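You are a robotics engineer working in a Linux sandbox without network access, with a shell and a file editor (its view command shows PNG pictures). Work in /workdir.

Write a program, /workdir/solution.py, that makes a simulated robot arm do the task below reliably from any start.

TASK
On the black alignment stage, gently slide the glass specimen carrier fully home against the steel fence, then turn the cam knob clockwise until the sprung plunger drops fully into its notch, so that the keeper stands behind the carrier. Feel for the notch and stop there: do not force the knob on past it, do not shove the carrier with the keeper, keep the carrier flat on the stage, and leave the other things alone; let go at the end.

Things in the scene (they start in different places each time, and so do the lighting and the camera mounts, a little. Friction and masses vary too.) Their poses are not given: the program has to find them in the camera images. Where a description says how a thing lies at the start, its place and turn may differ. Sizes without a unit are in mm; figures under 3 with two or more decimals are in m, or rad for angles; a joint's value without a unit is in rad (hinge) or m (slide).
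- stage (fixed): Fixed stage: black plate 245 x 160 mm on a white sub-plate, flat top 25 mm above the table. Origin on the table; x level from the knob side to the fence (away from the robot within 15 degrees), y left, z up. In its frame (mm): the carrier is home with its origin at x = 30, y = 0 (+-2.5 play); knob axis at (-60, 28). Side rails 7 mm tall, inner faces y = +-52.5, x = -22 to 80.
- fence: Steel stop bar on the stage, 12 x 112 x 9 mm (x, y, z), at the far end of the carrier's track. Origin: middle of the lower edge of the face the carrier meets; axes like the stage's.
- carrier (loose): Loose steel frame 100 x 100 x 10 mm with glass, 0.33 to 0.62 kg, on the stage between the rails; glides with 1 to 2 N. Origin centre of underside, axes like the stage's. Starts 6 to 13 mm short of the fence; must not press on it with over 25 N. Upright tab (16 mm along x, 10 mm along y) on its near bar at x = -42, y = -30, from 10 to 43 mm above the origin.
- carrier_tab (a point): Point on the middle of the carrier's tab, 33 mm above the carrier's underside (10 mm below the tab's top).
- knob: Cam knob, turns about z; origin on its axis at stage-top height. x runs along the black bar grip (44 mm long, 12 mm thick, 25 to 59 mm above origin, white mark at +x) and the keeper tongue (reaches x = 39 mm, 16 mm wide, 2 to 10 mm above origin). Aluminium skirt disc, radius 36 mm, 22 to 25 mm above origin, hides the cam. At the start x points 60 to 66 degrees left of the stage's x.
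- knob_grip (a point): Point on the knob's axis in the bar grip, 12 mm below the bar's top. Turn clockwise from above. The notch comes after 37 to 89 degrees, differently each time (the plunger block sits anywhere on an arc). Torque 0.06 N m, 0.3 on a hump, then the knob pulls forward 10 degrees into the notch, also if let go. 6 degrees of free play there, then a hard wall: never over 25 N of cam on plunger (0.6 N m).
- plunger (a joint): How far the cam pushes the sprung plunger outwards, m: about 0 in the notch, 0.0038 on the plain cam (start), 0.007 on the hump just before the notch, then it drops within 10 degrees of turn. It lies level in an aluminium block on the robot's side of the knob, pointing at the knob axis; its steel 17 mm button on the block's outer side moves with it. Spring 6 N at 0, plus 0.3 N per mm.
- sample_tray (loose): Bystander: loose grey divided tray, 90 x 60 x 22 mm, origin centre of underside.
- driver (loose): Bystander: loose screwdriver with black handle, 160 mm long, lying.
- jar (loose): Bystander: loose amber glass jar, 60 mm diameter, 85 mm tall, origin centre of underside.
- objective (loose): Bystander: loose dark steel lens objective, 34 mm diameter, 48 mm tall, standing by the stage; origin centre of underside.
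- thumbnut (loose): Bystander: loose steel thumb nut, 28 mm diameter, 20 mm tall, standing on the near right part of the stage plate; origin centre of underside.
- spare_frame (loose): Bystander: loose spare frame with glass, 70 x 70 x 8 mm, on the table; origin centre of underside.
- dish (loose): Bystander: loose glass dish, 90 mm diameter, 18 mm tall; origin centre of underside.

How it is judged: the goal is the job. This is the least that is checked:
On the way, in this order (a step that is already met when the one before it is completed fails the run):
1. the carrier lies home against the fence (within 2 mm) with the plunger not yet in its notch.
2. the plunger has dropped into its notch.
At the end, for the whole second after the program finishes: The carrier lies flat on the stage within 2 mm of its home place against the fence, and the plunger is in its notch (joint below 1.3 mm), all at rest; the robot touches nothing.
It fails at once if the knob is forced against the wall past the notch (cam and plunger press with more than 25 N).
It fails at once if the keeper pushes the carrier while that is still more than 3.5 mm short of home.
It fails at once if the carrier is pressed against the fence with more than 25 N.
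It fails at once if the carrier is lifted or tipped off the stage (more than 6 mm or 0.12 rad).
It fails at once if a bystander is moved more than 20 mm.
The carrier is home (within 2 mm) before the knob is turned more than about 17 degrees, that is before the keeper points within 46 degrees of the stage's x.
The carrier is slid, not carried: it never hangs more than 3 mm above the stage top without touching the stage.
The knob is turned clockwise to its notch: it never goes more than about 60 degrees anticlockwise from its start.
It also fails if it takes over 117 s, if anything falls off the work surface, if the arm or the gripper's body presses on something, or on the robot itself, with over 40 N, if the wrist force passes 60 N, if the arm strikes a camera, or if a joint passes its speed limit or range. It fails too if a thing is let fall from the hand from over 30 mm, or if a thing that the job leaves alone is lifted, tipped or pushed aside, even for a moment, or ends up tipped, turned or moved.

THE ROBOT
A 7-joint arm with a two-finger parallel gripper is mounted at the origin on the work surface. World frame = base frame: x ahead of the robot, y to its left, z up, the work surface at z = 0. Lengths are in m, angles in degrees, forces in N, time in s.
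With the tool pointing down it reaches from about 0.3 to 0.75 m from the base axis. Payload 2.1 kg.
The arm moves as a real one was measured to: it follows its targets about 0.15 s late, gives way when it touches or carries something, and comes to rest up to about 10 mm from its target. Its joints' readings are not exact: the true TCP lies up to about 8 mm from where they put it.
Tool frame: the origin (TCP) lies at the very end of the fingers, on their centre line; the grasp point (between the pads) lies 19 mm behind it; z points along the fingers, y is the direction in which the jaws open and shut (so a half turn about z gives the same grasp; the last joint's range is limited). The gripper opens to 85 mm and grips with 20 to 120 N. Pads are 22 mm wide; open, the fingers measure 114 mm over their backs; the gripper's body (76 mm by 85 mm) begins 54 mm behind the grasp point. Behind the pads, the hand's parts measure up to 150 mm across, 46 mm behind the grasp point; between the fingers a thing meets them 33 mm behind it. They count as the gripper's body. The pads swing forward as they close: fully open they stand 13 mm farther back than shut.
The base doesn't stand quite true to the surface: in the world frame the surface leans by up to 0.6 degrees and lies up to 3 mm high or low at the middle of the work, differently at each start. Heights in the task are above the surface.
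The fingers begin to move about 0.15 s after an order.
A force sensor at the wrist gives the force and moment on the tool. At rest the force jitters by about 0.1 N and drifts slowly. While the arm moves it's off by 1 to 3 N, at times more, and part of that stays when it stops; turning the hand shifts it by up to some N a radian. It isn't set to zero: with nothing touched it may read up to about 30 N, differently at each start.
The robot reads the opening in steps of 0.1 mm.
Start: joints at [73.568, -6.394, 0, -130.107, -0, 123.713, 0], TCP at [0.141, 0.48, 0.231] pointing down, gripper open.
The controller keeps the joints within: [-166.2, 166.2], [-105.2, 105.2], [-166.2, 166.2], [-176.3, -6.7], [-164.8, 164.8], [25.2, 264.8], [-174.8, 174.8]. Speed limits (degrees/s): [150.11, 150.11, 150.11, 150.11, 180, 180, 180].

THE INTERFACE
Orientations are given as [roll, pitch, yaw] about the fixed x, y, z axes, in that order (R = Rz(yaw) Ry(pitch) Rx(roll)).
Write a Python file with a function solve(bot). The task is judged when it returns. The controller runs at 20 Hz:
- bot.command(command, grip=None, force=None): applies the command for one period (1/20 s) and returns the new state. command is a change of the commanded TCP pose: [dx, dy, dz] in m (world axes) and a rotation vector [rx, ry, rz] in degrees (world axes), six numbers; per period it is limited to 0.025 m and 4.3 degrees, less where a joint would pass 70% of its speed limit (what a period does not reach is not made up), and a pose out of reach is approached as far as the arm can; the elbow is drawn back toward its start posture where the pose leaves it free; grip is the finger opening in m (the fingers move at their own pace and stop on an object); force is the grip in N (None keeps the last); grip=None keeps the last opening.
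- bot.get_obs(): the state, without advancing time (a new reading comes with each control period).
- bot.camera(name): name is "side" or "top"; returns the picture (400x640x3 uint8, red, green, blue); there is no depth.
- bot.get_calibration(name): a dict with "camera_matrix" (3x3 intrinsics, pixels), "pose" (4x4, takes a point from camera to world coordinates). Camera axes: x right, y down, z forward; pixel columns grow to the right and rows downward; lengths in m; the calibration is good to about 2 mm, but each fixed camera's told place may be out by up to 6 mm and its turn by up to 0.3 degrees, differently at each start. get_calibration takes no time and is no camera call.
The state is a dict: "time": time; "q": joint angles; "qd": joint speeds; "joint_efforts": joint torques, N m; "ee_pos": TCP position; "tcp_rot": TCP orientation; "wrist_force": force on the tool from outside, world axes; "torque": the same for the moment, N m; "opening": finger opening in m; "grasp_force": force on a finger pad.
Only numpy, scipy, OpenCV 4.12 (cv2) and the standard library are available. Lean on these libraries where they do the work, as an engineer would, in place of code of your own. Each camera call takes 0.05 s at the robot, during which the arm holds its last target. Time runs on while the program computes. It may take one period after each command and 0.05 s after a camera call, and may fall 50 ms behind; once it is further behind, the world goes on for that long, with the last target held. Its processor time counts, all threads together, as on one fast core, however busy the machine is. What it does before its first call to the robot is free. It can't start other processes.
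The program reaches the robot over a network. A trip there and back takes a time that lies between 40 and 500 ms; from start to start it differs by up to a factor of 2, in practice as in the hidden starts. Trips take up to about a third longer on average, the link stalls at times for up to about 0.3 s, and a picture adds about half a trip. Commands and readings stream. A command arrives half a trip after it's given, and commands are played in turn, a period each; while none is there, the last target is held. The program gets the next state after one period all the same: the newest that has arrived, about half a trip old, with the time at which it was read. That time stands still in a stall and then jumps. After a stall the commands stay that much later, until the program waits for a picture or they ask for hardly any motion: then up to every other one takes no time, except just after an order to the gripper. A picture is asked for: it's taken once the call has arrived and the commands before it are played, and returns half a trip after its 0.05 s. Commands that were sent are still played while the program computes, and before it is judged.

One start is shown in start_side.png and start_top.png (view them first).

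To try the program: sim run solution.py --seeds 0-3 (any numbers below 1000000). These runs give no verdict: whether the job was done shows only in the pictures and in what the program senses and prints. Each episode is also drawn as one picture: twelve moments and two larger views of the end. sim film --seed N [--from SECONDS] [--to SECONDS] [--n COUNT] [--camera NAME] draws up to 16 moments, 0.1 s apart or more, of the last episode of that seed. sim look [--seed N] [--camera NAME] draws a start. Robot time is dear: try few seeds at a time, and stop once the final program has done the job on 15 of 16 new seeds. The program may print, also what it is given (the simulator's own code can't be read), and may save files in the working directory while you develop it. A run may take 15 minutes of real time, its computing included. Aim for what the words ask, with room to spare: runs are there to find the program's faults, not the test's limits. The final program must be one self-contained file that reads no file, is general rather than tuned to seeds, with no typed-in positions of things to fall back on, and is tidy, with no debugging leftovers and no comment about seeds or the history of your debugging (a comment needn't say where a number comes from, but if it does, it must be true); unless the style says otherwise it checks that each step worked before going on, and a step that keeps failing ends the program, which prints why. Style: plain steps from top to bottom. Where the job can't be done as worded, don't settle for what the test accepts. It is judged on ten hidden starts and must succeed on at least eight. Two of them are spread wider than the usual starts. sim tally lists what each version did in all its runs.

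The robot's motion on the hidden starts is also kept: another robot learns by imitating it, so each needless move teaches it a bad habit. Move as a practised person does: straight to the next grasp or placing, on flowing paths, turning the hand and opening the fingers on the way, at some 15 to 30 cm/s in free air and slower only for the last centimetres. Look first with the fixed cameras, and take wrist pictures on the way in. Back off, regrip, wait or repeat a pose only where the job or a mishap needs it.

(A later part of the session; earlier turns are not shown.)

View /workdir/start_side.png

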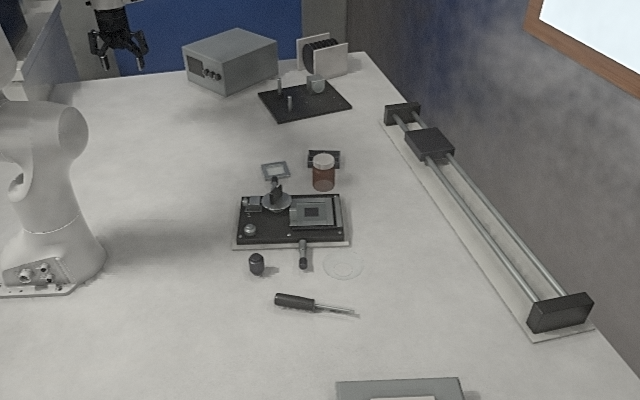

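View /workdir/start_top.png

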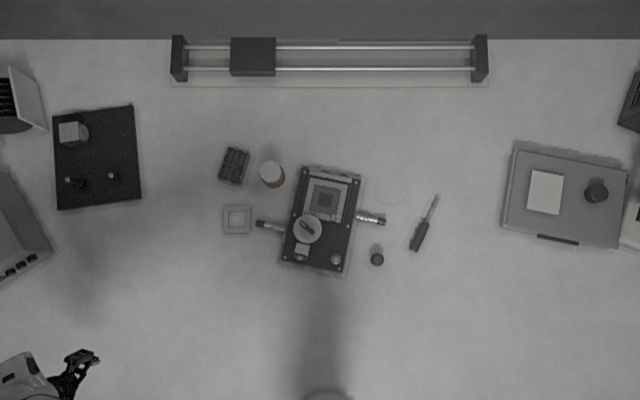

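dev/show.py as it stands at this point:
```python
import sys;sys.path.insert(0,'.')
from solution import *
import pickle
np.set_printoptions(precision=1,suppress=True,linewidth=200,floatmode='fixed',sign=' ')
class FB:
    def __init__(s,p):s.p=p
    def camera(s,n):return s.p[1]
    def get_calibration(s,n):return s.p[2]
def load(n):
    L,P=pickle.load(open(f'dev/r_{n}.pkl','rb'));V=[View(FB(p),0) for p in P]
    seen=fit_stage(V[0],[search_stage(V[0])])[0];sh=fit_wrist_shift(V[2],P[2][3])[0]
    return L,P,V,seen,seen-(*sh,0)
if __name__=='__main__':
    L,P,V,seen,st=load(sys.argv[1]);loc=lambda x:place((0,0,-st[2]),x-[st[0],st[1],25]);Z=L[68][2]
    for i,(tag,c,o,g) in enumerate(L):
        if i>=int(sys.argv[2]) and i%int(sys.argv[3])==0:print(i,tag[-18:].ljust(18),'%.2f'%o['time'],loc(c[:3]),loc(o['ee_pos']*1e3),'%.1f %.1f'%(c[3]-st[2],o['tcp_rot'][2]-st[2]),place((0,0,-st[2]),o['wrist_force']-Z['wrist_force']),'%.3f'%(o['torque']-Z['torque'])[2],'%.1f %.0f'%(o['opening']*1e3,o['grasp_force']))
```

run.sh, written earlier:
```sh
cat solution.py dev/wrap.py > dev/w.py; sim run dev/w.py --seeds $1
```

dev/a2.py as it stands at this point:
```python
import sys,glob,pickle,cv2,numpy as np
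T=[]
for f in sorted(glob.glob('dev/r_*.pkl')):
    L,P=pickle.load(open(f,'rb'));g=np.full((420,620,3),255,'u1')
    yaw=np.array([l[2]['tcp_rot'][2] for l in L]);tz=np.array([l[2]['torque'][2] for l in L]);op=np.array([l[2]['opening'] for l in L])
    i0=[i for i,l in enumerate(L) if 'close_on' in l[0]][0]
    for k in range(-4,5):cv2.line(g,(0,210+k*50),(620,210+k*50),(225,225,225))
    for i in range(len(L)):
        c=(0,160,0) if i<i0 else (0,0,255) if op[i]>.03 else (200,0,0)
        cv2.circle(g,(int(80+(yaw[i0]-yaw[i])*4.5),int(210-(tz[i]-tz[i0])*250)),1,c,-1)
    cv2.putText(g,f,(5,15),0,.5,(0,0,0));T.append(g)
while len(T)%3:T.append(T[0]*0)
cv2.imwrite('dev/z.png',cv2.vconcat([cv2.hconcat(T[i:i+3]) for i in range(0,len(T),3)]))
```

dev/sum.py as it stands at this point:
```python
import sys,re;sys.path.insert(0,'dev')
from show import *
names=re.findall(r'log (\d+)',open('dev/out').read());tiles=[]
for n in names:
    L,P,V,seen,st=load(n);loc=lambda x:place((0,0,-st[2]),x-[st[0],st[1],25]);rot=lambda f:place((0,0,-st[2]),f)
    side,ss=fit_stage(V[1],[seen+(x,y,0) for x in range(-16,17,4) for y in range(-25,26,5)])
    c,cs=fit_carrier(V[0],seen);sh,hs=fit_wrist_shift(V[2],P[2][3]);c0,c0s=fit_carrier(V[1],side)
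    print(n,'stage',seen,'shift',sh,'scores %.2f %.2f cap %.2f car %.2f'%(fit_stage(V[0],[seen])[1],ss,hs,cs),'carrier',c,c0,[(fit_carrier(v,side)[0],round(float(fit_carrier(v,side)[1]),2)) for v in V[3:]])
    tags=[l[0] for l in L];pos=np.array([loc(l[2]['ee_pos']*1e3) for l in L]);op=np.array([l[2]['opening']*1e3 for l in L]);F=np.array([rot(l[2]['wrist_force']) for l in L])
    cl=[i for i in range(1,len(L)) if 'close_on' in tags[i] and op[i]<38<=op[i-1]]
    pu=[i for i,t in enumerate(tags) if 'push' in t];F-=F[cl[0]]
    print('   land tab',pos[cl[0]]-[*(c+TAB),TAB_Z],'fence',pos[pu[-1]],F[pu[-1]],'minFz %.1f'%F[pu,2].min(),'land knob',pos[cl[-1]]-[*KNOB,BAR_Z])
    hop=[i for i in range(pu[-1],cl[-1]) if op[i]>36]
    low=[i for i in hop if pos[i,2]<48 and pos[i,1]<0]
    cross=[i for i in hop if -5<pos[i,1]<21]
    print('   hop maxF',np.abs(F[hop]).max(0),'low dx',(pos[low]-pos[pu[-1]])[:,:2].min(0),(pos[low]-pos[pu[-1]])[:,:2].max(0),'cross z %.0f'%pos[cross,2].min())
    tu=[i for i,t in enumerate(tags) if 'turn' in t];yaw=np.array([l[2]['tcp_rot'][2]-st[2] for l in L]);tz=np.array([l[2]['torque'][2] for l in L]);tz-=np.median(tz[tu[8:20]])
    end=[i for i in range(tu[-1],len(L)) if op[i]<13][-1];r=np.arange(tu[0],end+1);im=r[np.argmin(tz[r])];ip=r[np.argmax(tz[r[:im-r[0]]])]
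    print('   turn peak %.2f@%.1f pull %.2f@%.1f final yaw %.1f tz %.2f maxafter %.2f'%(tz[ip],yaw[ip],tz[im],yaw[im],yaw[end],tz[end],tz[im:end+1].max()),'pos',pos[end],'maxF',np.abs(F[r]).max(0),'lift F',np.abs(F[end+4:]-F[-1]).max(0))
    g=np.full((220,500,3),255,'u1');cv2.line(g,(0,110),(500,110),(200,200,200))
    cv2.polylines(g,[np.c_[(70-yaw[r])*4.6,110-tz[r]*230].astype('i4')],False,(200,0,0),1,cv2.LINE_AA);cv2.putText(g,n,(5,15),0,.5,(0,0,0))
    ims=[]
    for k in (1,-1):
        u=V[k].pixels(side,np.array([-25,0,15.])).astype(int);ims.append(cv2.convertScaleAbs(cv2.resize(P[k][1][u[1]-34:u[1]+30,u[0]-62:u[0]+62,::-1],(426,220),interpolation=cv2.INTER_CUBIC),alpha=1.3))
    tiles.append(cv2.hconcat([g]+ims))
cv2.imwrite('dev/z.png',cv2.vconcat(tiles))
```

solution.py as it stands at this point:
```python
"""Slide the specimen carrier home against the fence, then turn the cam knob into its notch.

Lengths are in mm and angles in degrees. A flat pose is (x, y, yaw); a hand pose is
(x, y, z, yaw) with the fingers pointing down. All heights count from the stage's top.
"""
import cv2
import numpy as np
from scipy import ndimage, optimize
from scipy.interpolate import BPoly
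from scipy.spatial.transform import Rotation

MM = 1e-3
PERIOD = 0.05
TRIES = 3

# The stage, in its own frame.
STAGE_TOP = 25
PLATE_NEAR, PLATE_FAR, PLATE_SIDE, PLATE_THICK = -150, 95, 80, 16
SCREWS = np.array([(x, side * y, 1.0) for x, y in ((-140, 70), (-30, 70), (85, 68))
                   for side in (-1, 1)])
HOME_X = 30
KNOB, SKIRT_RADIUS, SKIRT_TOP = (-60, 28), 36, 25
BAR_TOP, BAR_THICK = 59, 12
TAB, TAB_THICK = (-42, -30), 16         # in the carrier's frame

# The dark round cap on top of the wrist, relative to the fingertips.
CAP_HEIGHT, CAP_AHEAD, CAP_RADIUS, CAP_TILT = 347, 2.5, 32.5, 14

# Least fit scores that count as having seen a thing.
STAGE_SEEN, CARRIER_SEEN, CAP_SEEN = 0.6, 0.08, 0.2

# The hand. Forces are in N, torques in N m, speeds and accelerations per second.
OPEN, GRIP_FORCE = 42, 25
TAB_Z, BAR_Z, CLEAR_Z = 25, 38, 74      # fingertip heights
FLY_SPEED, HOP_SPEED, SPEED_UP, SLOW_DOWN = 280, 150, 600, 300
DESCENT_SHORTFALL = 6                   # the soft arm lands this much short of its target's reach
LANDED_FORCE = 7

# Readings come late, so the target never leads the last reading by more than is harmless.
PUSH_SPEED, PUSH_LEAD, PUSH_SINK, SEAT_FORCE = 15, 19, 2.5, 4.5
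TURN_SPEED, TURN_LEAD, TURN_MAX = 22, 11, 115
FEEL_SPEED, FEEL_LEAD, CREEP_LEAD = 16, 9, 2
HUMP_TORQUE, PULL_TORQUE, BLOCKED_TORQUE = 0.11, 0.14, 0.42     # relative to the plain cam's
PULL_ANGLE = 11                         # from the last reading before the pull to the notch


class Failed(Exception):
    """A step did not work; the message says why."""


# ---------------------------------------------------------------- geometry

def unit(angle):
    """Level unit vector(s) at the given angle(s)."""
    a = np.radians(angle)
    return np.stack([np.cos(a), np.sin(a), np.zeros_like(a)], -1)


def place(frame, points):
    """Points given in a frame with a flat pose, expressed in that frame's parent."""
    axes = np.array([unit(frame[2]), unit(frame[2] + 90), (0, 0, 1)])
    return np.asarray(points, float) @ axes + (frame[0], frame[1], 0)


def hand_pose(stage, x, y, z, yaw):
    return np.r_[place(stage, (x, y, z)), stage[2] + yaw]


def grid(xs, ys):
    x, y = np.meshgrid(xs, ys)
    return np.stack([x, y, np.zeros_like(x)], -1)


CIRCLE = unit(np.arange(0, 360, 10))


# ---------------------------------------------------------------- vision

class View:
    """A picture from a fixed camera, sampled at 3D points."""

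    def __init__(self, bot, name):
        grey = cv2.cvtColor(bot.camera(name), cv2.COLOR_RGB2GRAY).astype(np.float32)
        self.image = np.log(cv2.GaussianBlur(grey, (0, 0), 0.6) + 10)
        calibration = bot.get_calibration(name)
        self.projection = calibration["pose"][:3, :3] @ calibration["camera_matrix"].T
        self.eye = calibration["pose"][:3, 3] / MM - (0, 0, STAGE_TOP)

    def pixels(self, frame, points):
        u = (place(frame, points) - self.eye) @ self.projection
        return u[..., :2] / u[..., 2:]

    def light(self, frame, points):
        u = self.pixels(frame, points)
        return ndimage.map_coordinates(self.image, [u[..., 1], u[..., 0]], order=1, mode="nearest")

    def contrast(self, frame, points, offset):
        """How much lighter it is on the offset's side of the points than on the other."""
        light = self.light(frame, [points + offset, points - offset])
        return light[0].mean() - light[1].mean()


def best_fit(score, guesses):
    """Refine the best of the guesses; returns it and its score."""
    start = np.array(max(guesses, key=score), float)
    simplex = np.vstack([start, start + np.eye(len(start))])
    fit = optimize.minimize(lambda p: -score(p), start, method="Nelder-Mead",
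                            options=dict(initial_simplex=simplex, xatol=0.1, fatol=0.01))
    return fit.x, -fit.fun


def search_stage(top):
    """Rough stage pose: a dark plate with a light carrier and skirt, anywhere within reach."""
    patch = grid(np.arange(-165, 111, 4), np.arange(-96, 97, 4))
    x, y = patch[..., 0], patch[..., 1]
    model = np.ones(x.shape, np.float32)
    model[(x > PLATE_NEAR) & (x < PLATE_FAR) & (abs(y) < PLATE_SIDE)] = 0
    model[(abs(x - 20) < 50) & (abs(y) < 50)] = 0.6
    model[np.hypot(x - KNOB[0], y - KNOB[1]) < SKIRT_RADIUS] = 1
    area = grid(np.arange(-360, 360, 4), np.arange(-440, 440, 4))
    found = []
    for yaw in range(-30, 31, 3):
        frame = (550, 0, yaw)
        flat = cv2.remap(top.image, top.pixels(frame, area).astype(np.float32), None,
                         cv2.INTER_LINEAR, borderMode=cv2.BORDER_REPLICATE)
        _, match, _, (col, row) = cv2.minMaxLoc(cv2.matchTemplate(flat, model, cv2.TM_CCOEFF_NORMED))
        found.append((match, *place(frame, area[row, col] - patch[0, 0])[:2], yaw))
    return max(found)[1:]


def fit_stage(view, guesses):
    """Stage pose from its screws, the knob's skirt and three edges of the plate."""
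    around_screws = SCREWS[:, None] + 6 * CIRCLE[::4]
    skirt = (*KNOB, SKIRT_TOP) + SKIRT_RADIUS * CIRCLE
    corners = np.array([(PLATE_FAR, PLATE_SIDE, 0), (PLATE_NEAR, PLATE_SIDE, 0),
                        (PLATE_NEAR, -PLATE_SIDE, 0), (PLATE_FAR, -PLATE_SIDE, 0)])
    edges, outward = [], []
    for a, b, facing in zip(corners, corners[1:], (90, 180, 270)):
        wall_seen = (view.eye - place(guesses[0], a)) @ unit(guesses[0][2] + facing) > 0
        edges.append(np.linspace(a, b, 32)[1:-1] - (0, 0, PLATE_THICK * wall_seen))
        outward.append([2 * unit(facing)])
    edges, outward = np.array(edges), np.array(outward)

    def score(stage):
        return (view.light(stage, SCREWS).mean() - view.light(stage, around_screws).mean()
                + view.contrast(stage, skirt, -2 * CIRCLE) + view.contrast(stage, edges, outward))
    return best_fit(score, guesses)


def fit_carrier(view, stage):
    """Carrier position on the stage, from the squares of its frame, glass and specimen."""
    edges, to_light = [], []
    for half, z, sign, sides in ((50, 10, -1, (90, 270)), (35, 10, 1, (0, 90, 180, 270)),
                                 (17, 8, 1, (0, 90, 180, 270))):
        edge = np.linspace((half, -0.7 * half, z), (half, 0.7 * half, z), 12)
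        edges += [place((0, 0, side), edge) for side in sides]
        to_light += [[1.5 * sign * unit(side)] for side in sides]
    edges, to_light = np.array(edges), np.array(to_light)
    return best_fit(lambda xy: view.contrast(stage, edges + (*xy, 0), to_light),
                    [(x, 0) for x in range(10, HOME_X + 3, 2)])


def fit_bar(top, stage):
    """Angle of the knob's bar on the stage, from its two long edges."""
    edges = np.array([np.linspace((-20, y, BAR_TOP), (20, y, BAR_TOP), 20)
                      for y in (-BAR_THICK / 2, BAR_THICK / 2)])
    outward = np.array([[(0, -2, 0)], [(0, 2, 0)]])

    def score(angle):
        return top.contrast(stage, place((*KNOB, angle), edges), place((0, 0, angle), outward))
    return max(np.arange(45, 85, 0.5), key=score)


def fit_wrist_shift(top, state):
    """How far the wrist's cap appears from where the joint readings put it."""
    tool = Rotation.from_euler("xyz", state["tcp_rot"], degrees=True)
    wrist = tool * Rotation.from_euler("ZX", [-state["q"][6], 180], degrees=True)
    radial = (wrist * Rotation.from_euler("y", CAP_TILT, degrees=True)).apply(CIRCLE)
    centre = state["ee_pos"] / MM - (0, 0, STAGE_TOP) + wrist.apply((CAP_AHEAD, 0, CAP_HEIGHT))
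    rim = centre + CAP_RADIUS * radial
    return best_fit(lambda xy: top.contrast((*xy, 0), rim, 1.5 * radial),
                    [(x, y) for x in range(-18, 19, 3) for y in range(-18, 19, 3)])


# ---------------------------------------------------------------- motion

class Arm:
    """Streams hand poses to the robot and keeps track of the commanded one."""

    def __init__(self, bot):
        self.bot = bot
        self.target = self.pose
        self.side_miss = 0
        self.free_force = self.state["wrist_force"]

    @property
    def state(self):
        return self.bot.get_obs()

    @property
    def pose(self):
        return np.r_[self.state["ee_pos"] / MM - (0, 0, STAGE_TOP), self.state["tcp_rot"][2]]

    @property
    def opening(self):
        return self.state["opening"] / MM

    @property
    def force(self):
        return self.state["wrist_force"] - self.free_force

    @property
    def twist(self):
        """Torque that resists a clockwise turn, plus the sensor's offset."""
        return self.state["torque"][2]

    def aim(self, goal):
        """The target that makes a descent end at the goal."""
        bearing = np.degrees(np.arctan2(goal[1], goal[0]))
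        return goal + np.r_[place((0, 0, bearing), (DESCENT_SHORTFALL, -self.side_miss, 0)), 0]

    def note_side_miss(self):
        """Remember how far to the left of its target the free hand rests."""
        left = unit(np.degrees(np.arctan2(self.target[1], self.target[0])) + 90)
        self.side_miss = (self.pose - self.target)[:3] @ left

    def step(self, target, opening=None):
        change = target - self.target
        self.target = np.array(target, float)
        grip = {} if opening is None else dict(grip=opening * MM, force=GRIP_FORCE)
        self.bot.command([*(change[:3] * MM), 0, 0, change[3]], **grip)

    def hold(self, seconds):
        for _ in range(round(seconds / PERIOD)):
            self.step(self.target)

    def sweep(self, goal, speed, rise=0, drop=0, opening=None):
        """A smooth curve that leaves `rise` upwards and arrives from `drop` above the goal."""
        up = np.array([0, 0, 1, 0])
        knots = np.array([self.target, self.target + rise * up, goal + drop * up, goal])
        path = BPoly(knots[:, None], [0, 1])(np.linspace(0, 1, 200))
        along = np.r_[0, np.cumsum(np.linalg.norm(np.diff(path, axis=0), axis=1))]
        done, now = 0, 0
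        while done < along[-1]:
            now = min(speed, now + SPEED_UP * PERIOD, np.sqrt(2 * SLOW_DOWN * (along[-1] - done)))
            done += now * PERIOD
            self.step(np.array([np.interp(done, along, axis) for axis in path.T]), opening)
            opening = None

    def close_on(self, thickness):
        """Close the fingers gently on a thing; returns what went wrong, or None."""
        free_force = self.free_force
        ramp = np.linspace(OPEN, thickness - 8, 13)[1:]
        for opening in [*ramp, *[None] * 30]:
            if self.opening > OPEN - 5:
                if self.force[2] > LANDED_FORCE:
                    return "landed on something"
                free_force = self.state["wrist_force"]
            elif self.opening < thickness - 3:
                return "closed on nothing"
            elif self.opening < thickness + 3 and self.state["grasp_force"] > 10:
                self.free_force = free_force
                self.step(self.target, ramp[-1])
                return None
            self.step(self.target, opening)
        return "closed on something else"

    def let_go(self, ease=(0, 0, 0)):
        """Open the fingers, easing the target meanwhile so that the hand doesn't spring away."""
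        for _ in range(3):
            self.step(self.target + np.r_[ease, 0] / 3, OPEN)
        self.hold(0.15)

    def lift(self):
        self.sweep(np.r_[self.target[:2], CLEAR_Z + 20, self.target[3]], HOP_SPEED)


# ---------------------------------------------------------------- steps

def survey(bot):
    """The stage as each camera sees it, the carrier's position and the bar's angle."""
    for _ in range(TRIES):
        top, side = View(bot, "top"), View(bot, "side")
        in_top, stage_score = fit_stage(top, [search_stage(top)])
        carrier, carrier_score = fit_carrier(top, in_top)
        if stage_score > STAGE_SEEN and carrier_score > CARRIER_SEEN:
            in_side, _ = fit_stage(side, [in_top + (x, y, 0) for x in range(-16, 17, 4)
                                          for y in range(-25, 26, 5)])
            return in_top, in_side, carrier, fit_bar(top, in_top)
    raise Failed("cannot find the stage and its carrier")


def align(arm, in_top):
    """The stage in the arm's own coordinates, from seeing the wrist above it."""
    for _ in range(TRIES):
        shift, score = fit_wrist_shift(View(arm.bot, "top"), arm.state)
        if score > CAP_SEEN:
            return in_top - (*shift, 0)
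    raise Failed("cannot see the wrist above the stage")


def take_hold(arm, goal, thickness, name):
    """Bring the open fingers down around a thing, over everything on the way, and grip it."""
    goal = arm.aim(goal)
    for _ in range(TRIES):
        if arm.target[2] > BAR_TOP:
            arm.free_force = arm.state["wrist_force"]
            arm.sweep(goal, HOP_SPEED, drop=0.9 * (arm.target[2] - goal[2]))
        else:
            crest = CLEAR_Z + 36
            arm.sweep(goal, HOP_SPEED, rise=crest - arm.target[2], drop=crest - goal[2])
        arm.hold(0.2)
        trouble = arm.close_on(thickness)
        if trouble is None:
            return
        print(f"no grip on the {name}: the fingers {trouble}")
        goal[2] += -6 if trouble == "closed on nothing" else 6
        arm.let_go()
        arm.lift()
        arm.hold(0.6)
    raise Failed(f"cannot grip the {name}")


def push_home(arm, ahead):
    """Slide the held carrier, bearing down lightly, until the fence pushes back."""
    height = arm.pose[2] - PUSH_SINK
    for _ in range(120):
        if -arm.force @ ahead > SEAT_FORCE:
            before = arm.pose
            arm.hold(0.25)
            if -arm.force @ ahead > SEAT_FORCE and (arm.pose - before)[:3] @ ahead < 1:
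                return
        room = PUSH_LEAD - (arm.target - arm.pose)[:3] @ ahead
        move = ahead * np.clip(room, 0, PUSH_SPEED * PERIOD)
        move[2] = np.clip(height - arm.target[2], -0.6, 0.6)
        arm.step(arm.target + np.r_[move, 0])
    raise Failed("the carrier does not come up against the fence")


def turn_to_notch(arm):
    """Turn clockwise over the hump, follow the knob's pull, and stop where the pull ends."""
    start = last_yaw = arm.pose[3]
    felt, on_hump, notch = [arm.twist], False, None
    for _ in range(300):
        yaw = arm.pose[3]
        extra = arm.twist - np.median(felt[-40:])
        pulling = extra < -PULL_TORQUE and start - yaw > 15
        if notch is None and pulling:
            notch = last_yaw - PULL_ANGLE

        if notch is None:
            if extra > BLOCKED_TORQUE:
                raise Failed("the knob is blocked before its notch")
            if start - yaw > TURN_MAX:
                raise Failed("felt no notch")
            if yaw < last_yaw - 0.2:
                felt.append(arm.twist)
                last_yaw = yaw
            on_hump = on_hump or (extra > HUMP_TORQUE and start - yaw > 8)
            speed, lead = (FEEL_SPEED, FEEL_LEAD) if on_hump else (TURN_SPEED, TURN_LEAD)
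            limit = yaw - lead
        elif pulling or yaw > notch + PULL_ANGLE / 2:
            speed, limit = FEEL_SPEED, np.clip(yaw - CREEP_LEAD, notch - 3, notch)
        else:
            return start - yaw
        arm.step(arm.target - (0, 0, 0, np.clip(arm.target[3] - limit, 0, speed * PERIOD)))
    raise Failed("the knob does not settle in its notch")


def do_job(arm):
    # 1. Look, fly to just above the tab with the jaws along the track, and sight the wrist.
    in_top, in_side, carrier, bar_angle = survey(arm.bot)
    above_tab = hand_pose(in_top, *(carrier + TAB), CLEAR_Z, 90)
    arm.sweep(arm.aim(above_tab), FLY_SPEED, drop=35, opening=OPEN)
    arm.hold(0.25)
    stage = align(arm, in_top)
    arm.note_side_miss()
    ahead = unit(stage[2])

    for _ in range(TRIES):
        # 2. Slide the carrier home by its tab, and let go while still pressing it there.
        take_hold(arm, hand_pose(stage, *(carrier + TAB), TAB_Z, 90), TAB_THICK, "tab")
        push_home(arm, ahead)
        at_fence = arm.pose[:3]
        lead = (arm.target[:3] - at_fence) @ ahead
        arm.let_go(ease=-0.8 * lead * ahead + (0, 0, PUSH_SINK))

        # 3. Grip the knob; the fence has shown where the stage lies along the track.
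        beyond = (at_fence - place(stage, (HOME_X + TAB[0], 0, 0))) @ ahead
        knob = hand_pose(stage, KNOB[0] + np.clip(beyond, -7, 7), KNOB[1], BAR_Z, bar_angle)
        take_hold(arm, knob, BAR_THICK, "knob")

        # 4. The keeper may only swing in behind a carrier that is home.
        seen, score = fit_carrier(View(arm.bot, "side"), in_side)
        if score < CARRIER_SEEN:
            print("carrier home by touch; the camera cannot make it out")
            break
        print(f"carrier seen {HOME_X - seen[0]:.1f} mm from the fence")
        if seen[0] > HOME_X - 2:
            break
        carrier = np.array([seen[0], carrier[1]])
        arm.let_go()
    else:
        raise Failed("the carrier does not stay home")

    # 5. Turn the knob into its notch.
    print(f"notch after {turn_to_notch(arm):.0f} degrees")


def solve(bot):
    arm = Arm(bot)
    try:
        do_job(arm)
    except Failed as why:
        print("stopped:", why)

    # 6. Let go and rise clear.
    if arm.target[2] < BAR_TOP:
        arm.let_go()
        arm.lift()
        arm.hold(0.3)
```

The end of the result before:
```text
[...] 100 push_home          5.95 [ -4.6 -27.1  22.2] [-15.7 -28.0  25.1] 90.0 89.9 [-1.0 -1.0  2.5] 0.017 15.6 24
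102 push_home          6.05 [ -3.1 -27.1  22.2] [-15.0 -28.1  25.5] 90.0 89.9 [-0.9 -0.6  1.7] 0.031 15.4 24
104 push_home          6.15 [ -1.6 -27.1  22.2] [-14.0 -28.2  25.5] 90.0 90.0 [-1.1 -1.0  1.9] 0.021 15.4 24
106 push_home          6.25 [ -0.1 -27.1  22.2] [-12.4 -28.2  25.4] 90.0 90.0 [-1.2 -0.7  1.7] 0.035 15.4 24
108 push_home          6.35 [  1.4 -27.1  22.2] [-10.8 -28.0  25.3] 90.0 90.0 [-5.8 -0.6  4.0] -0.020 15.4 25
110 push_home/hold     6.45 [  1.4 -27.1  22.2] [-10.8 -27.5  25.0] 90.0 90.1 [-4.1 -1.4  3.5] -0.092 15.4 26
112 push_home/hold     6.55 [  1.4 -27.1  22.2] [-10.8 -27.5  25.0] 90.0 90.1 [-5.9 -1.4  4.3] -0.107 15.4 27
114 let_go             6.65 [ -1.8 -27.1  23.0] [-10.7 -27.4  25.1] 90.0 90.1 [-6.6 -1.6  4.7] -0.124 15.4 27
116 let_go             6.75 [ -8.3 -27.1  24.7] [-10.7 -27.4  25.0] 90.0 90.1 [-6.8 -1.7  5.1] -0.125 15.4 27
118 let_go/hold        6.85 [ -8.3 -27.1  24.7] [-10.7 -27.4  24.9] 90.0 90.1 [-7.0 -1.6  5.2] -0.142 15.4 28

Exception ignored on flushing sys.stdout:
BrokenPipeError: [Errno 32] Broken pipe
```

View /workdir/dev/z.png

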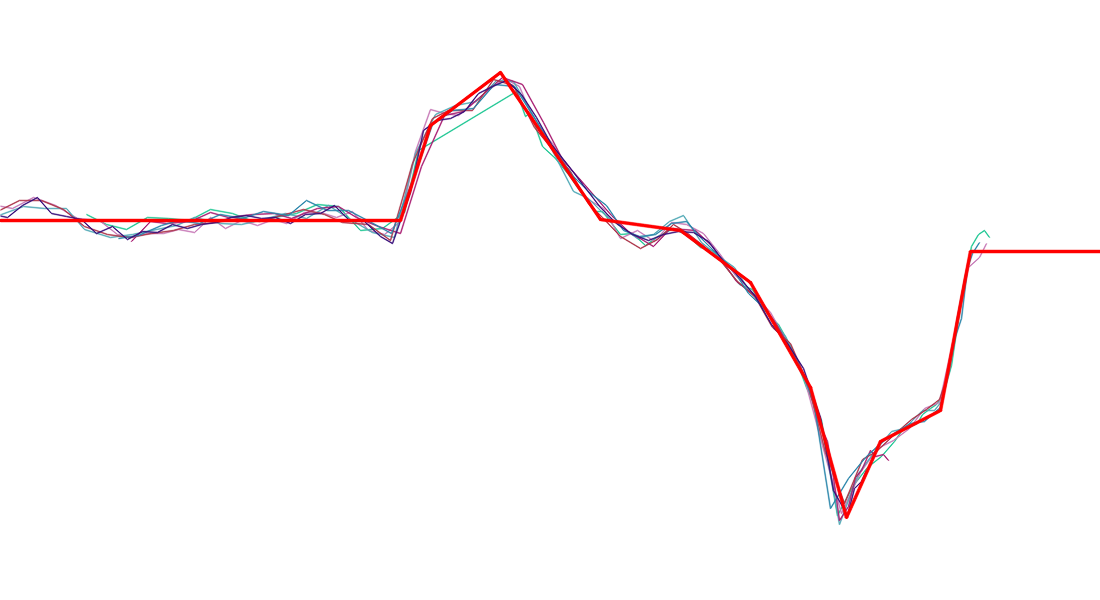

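```bash
cd /workdir; python3 - <<'E'
s=open('solution.py').read()
def rep(a,b):
    global s
    assert s.count(a)==1,a
    s=s.replace(a,b)
def between(a,b,new):
    global s
    i=s.index(a);j=s.index(b,i) if b else len(s)
    s=s[:i]+new+s[j:]
between('DESCENT_SHORTFALL = 6','class Failed','''LANDED_FORCE = 7

# The arm is soft: it lands short of its target's reach, and creeps left as it settles and pushes.
DESCENT_SHORTFALL, SETTLE_CREEP, PUSH_CREEP = 6, 2, 1.2

# Readings come late, so the target never leads the last reading by more than is harmless.
PUSH_SPEED, PUSH_LEAD, PUSH_SINK, SEAT_FORCE = 15, 19, 2.5, 4.5
TURN_SPEED, FEEL_SPEED, TURN_LEAD, TURN_MAX = 26, 18, 13, 115

# How the cam feels: torque above that of the plain cam, against the turn from the hump's foot.
CAM_ANGLE = (0, 1.5, 5, 10, 14, 17.5, 20.5, 22.3, 24, 27, 28.5)
CAM_TORQUE = (0, 0.14, 0.21, 0, -0.02, -0.09, -0.24, -0.42, -0.32, -0.27, -0.04)
NOTCH_ANGLE = 30                        # just inside the free play
CAM_MISFIT, BLOCKED_TORQUE = 0.08, 0.42


''')
rep('''@ left
''','''@ left + SETTLE_CREEP
''')
rep("how far to the left of its target the free hand rests","how far to the left of its target the free hand comes to rest")
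between('def push_home','def do_job','''def push_home(arm, stage, carrier):
    """Slide the held carrier to mid-track, bearing down lightly, until the fence pushes back."""
    ahead, left = unit(stage[2]), unit(stage[2] + 90)
    trim = -(carrier[1] + PUSH_CREEP) * left + (0, 0, arm.pose[2] - PUSH_SINK - arm.target[2])
    for count in range(120):
        if -arm.force @ ahead > SEAT_FORCE:
            before = arm.pose
            arm.hold(0.25)
            if -arm.force @ ahead > SEAT_FORCE and (arm.pose - before)[:3] @ ahead < 1:
                return
        room = PUSH_LEAD - (arm.target - arm.pose)[:3] @ ahead
        move = ahead * np.clip(room, 0, PUSH_SPEED * PERIOD) + (trim / 5 if count < 5 else 0)
        arm.step(arm.target + np.r_[move, 0])
    raise Failed("the carrier does not come up against the fence")


def match_cam(felt):
    """How far the knob is past the hump's foot (0 if not there yet), and the misfit in N m.

    `felt` holds (turn, torque) readings. The sensor's offset drifts as the hand turns, so a
    straight line is taken out before the readings are compared with the cam's profile.
    """
    turn, torque = np.array([reading for reading in felt if reading[0] > felt[-1][0] - 45]).T
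    past = np.arange(0, min(turn[-1] - turn[0] - 2, NOTCH_ANGLE + 6), 0.25)
    if len(turn) < 4 or len(past) == 0:
        return 0, 0
    rest = torque[:, None] - np.interp((turn - turn[-1])[:, None] + past, CAM_ANGLE, CAM_TORQUE)
    squares = np.polyfit(turn, rest, 1, full=True)[1]
    return past[np.argmin(squares)], np.sqrt(squares.min() / len(turn))


def turn_to_notch(arm):
    """Turn clockwise over the hump, follow the knob's pull, and stop where the pull has ended."""
    start = arm.pose[3]
    felt, past, misfit = [], 0, 0
    for _ in range(300):
        yaw, twist = arm.pose[3], arm.twist
        turned = start - yaw
        if turned > (felt[-1][0] + 0.25 if felt else 2):
            felt.append((turned, twist))
            past, misfit = match_cam(felt)
        if past >= CAM_ANGLE[-1] and misfit < CAM_MISFIT:
            return turned
        if turned > TURN_MAX:
            raise Failed("felt no notch")
        if twist - np.median([torque for _, torque in felt[-30:]] or twist) > BLOCKED_TORQUE:
            raise Failed("the knob is blocked")
        room = arm.target[3] - (yaw - min(TURN_LEAD, NOTCH_ANGLE - past))
        speed = FEEL_SPEED if past > 2 else TURN_SPEED
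        arm.step(arm.target - (0, 0, 0, np.clip(room, 0, speed * PERIOD)))
    raise Failed("the knob does not reach a notch")


''')
rep("push_home(arm, ahead)","push_home(arm, stage, carrier)")
open('solution.py','w').write(s)
E
cat > dev/a4.py <<'E'
import sys,glob,pickle;sys.path.insert(0,'.')
from solution import *
rng=np.random.default_rng(0);worst=0
for f in sorted(glob.glob('dev/r_*.pkl')):
    L,P=pickle.load(open(f,'rb'));i0=[i for i,l in enumerate(L) if 'turn' in l[0]][0]
    S=np.array([(l[2]['tcp_rot'][2],l[2]['torque'][2]) for l in L[i0:] if l[2]['opening']<.0125]);S[:,0]=S[0,0]-S[:,0]
    def run(S):
        felt=[];o=[]
        for t,z in S:
            if t>(felt[-1][0]+.25 if felt else 2): felt.append((t,z));p,m=match_cam(felt);o.append((t,p,m))
        return np.array(o)
    o=run(S);on=o[-1,0]-o[-1,1];true=np.maximum(o[:,0]-on,0)
    w=[];e=[]
    for k in range(40):
        X=S.copy();X[:,1]=(X[:,1])*rng.uniform(.7,1.4)+rng.uniform(-.008,.008)*X[:,0]+rng.normal(0,.02,len(X))
        a=rng.uniform(0,X[-1,0]-8);X=X[(X[:,0]<a)|(X[:,0]>a+rng.uniform(4,11))];X=X[X[:,0]>rng.choice([0,max(on-7,0)])]
        q=run(X);w.append((q[:,0]+np.minimum(TURN_LEAD,NOTCH_ANGLE-q[:,1])-on).max());d=q[q[:,1]>=28.5];e.append(d[0,0]-on if len(d) else 99)
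    print(f,'err max %.1f misfit %.3f'%(np.abs(o[:,1]-true).max(),o[:,2].max()),'stress: furthest target %.1f earliest stop %.1f'%(max(w),min(e)))
E
python3 dev/a4.py
```

```text
dev/r_1667.pkl err max 0.2 misfit 0.013 stress: furthest target 42.5 earliest stop 28.2
dev/r_2136.pkl err max 0.5 misfit 0.019 stress: furthest target 30.7 earliest stop 28.4
dev/r_2697.pkl err max 0.3 misfit 0.015 stress: furthest target 41.5 earliest stop 28.5
dev/r_5648.pkl err max 0.6 misfit 0.016 stress: furthest target 32.8 earliest stop 99.0
dev/r_6665.pkl err max 0.4 misfit 0.017 stress: furthest target 41.5 earliest stop 28.2
dev/r_9069.pkl err max 0.3 misfit 0.018 stress: furthest target 31.3 earliest stop 28.4
dev/r_9775.pkl err max 0.5 misfit 0.017 stress: furthest target 32.0 earliest stop 99.0
```

```bash
cd /workdir; python3 - <<'E'
s=open('solution.py').read()
s=s.replace("min(turn[-1] - turn[0] - 2, NOTCH_ANGLE + 6)","min(turn[-1] - 1, NOTCH_ANGLE + 6)").replace("    if len(turn) < 4 or len(past) == 0:\n        return 0, 0\n","")
s=s.replace("    past = np.arange(0, min(","    if len(turn) < 4:\n        return 0, 0\n    past = np.arange(0, min(")
open('solution.py','w').write(s)
E
python3 dev/a4.py; sed -i 's/tz-=np.median(tz\[tu\[8:20\]\])/tz-=np.polyval(np.polyfit(yaw[tu[6:]],tz[tu[6:]],1)*[0,1],0)*0+np.median(tz[tu[8:20]])/' dev/sum.py; sh dev/run.sh 10,12,13,14 | tee dev/out; python3 dev/sum.py
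```

View /workdir/dev/z.png

```text
dev/r_1667.pkl err max 0.2 misfit 0.013 stress: furthest target 30.6 earliest stop 28.2
dev/r_2136.pkl err max 0.5 misfit 0.019 stress: furthest target 30.7 earliest stop -4.0
dev/r_2697.pkl err max 5.0 misfit 0.015 stress: furthest target 30.7 earliest stop -2.5
dev/r_5648.pkl err max 5.0 misfit 0.016 stress: furthest target 32.4 earliest stop 99.0
dev/r_6665.pkl err max 0.4 misfit 0.017 stress: furthest target 30.8 earliest stop -3.8
dev/r_9069.pkl err max 0.3 misfit 0.018 stress: furthest target 31.3 earliest stop 28.4
dev/r_9775.pkl err max 4.2 misfit 0.017 stress: furthest target 32.0 earliest stop -4.1
seed 10: ran (16.83 s, 0.07 s of it while the program computed)
  peaks (forces smoothed over 0.04 s; joint_speed as a share of its limit): {'wrist_N': 9.9, 'joint_speed': 0.33}
  printed:
    carrier seen -0.9 mm from the fence
    notch after 45 degrees
    log 5648
seed 12: ran (16.75 s, 0.07 s of it while the program computed)
  peaks (forces smoothed over 0.04 s; joint_speed as a share of its limit): {'wrist_N': 9.9, 'joint_speed': 0.31}
  printed:
    carrier seen -0.1 mm from the fence
    notch after 82 degrees
    log 2136
seed 13: ran (18.45 s, 0.08 s of it while the program computed)
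  peaks (forces smoothed over 0.04 s; joint_speed as a share of its limit): {'wrist_N': 11.15, 'joint_speed': 0.32}
  printed:
    carrier seen 0.9 mm from the fence
    notch after 87 degrees
    log 1891
seed 14: ran (17.37 s, 0.07 s of it while the program computed)
  peaks (forces smoothed over 0.04 s; joint_speed as a share of its limit): {'wrist_N': 11.6, 'joint_speed': 0.32}
  printed:
    carrier seen 0.7 mm from the fence
    notch after 53 degrees
    log 6050
seed 10 drawn, picture: /workdir/pics/film_23_10.png
seed 12 drawn, picture: /workdir/pics/film_23_12.png
seed 13 drawn, picture: /workdir/pics/film_23_13.png
seed 14 drawn, picture: /workdir/pics/film_23_14.png
4 run
5648 stage [ 626.4 -103.6  -10.3] shift [-4.1 -1.7] scores 1.26 0.73 cap 0.53 car 0.19 carrier [ 20.2   1.0] [ 20.9   0.4] [(array([ 30.9,   0.3]), 0.14), (array([ 30.7,   0.3]), 0.14)]
   land tab [ 1.0 -0.7 -0.3] fence [-10.3 -31.3  23.9] [-7.3 -0.1  3.4] minFz -0.6 land knob [ 3.2 -1.1 -0.2]
   hop maxF [ 1.0  1.1  2.1] low dx [-0.1 -0.9] [ 8.1  1.4] cross z 80
   turn peak 0.09@41.7 pull -0.68@24.4 final yaw 17.4 tz -0.32 maxafter -0.32 pos [-56.6  26.4  38.0] maxF [ 3.6  1.9  4.4] lift F [ 1.0  0.9  1.7]
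2136 stage [576.2 181.7  -9.3] shift [-2.8 -0.7] scores 1.60 0.97 cap 0.53 car 0.28 carrier [ 23.1   0.0] [ 23.4   1.4] [(array([ 30.1,   1.1]), 0.22), (array([ 30.0,   1.1]), 0.22)]
   land tab [ 2.1 -1.4 -0.2] fence [-10.7 -30.4  25.0] [-6.3 -0.5  3.0] minFz 0.3 land knob [ 3.0 -0.1 -0.8]
   hop maxF [ 1.6  0.9  1.8] low dx [-0.6  0.6] [ 6.6  6.7] cross z 86
   turn peak -0.10@66.5 pull -0.12@66.5 final yaw -16.1 tz 0.47 maxafter 0.50 pos [-56.2  25.7  37.4] maxF [ 5.8  4.5  6.3] lift F [ 0.8  0.9  2.0]
1891 stage [545.2 135.0  -6.7] shift [ 2.1  2.2] scores 1.33 1.20 cap 0.32 car 0.23 carrier [ 23.9   0.8] [ 23.5   0.7] [(array([ 29.1,   0.2]), 0.19), (array([ 29.3,   0.3]), 0.2)]
   land tab [ 2.1 -2.1 -0.8] fence [ -9.5 -30.2  23.7] [-8.3 -0.7  4.9] minFz -0.5 land knob [ 4.4 -0.7 -0.7]
   hop maxF [ 2.0  1.0  1.8] low dx [-0.1  0.3] [ 7.5  5.3] cross z 86
   turn peak 0.03@65.6 pull -0.58@-14.5 final yaw -21.5 tz -0.14 maxafter -0.14 pos [-56.9  28.2  37.4] maxF [ 4.7  2.4  3.3] lift F [ 1.0  1.1  2.1]
6050 stage [583.5 -44.5  10.7] shift [-4.2  3.9] scores 1.47 1.18 cap 0.39 car 0.28 carrier [20.3 -0.2] [ 19.9   0.3] [(array([ 29.3,   1.2]), 0.26), (array([ 29.2,   1.1]), 0.27)]
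   land tab [ 0.4 -1.8 -0.5] fence [-10.3 -31.1  23.8] [-8.7  1.8  6.4] minFz -0.2 land knob [ 2.6 -1.4  0.2]
   hop maxF [ 1.3  1.2  1.3] low dx [-0.6 -3.0] [ 8.4 -1.3] cross z 73
   turn peak 0.18@35.1 pull -0.46@19.1 final yaw 11.3 tz -0.07 maxafter -0.07 pos [-56.4  26.2  38.4] maxF [ 4.0  1.4  5.3] lift F [ 1.0  1.2  2.8]
```

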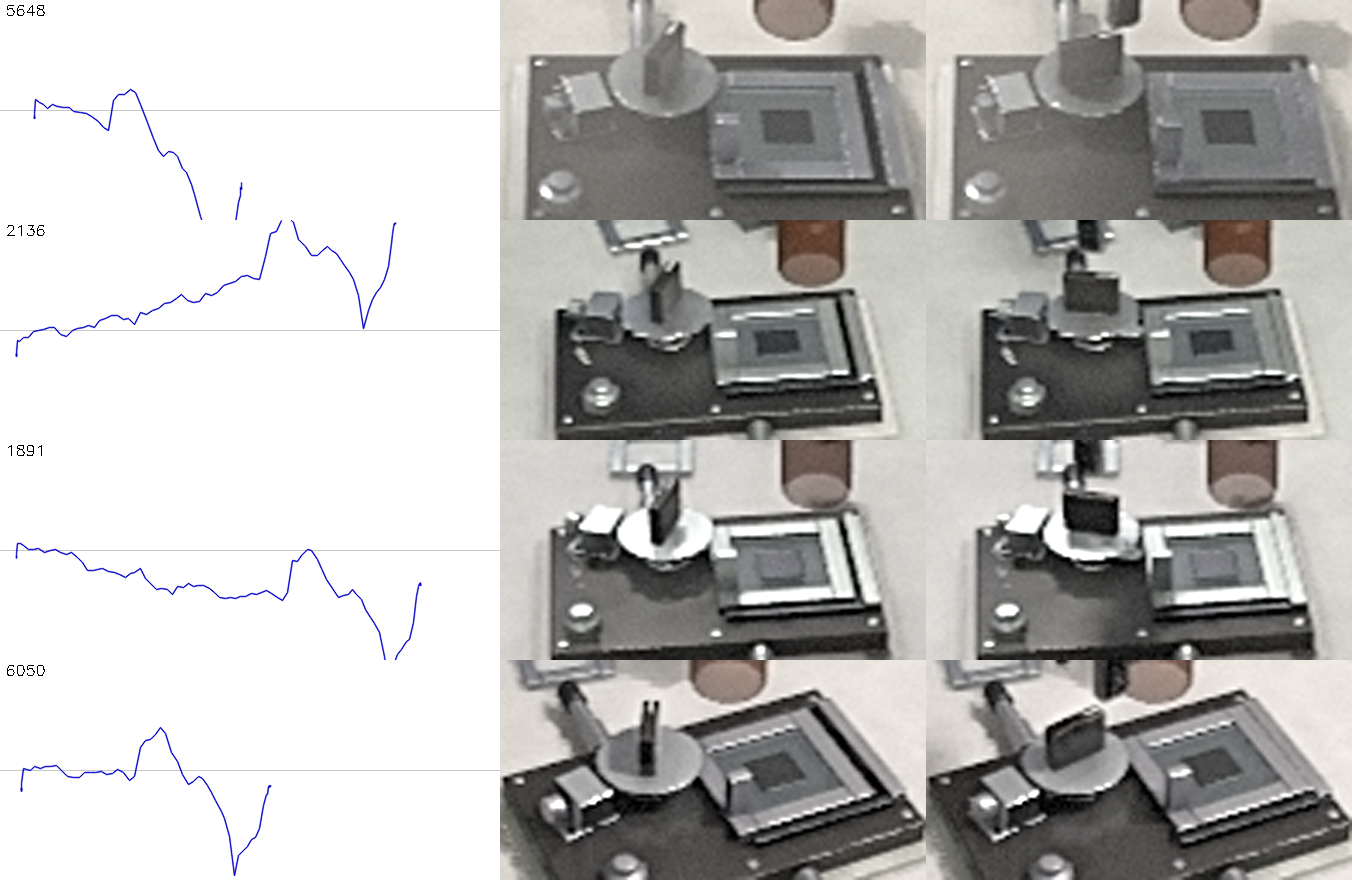

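```bash
cd /workdir; python3 - <<'E'
s=open('solution.py').read()
def rep(a,b):
    global s
    assert s.count(a)==1,a
    s=s.replace(a,b)
rep('''            return in_top, in_side, carrier''','''            # Shift the side view's frame so that both cameras agree about the carrier.
            in_side[:2] = place(in_side, (*(fit_carrier(side, in_side)[0] - carrier), 0))[:2]
            return in_top, in_side, carrier''')
rep("= 0.6, 0.08, 0.2","= 0.6, 0.08, 0.15")
open('solution.py','w').write(s)
E
cat > dev/a5.py <<'E'
import sys,re,glob;sys.path.insert(0,'dev')
from show import *
for n in re.findall(r'log (\d+)',open('dev/out').read()):
    L,P,V,seen,st=load(n);loc=lambda x:place((0,0,-st[2]),x-[st[0],st[1],25]);bar=fit_bar(V[0],seen)
    i0=[i for i,l in enumerate(L) if 'push' in l[0]][-1];i1=[i for i,l in enumerate(L) if 'turn' in l[0]][0]
    kx=loc(L[i0][2]['ee_pos']*1e3)[0]+12-60;out={}
    for i in range(i0,i1):
        o=L[i][2];w=o['opening']*1e3
        if w<38:continue
        p=loc(o['ee_pos']*1e3);f=np.array([(a,s*b,0) for a in np.linspace(-11,11,9) for b in (w/2,w/2+7,w/2+14) for s in(-1,1)])
        q=place((0,0,-bar),place((p[0],p[1],o['tcp_rot'][2]-st[2]),f)-[kx,28,0])
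        d=np.hypot(np.maximum(abs(q[:,0])-22,0),np.maximum(abs(q[:,1])-6,0)).min()
        for m in (0.01,4):
            if d<m: out[m]=min(out.get(m,999),p[2])
        if p[2]<32: out['skirt']=min(out.get('skirt',99),np.hypot(q[:,0],q[:,1]).min()-36)
    v=np.linalg.norm(np.diff([l[1][:3] for l in L],axis=0),axis=1).max()*20
    print(n,{k:round(float(x),1) for k,x in out.items()},'vmax %.0f'%v)
E
python3 dev/a5.py
cat solution.py - > dev/f.py <<'E'

_c=Arm.close_on;_f=fit_carrier;_n=[0,0]
def _close(self,t):
    _n[0]+=1;r=_c(self,t)
    return "closed on something else" if _n[0]==1 else r
Arm.close_on=_close
def fit_carrier(v,s):
    _n[1]+=1;r=_f(v,s)
    return (r[0]-(3,0),r[1]) if _n[1]==3 else r
E
sim run dev/f.py --seeds 15
```

```text
5648 {'skirt': 15.0, 4: 74.3, 0.01: 80.4} vmax 280
2136 {'skirt': 11.5, 4: 82.5, 0.01: 82.5} vmax 280
1891 {'skirt': 12.5, 0.01: 81.9, 4: 81.9} vmax 280
6050 {'skirt': 15.3, 4: 73.0, 0.01: 73.0} vmax 280
seed 15: ran (28.7 s, 0.07 s of it while the program computed)
  peaks (forces smoothed over 0.04 s; joint_speed as a share of its limit): {'wrist_N': 11.19, 'joint_speed': 0.34}
  printed:
    no grip on the tab: the fingers closed on something else
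    carrier seen 3.4 mm from the fence
    carrier seen 0.3 mm from the fence
    notch after 68 degrees
seed 15 drawn, picture: /workdir/pics/film_24_15.png
1 run
```

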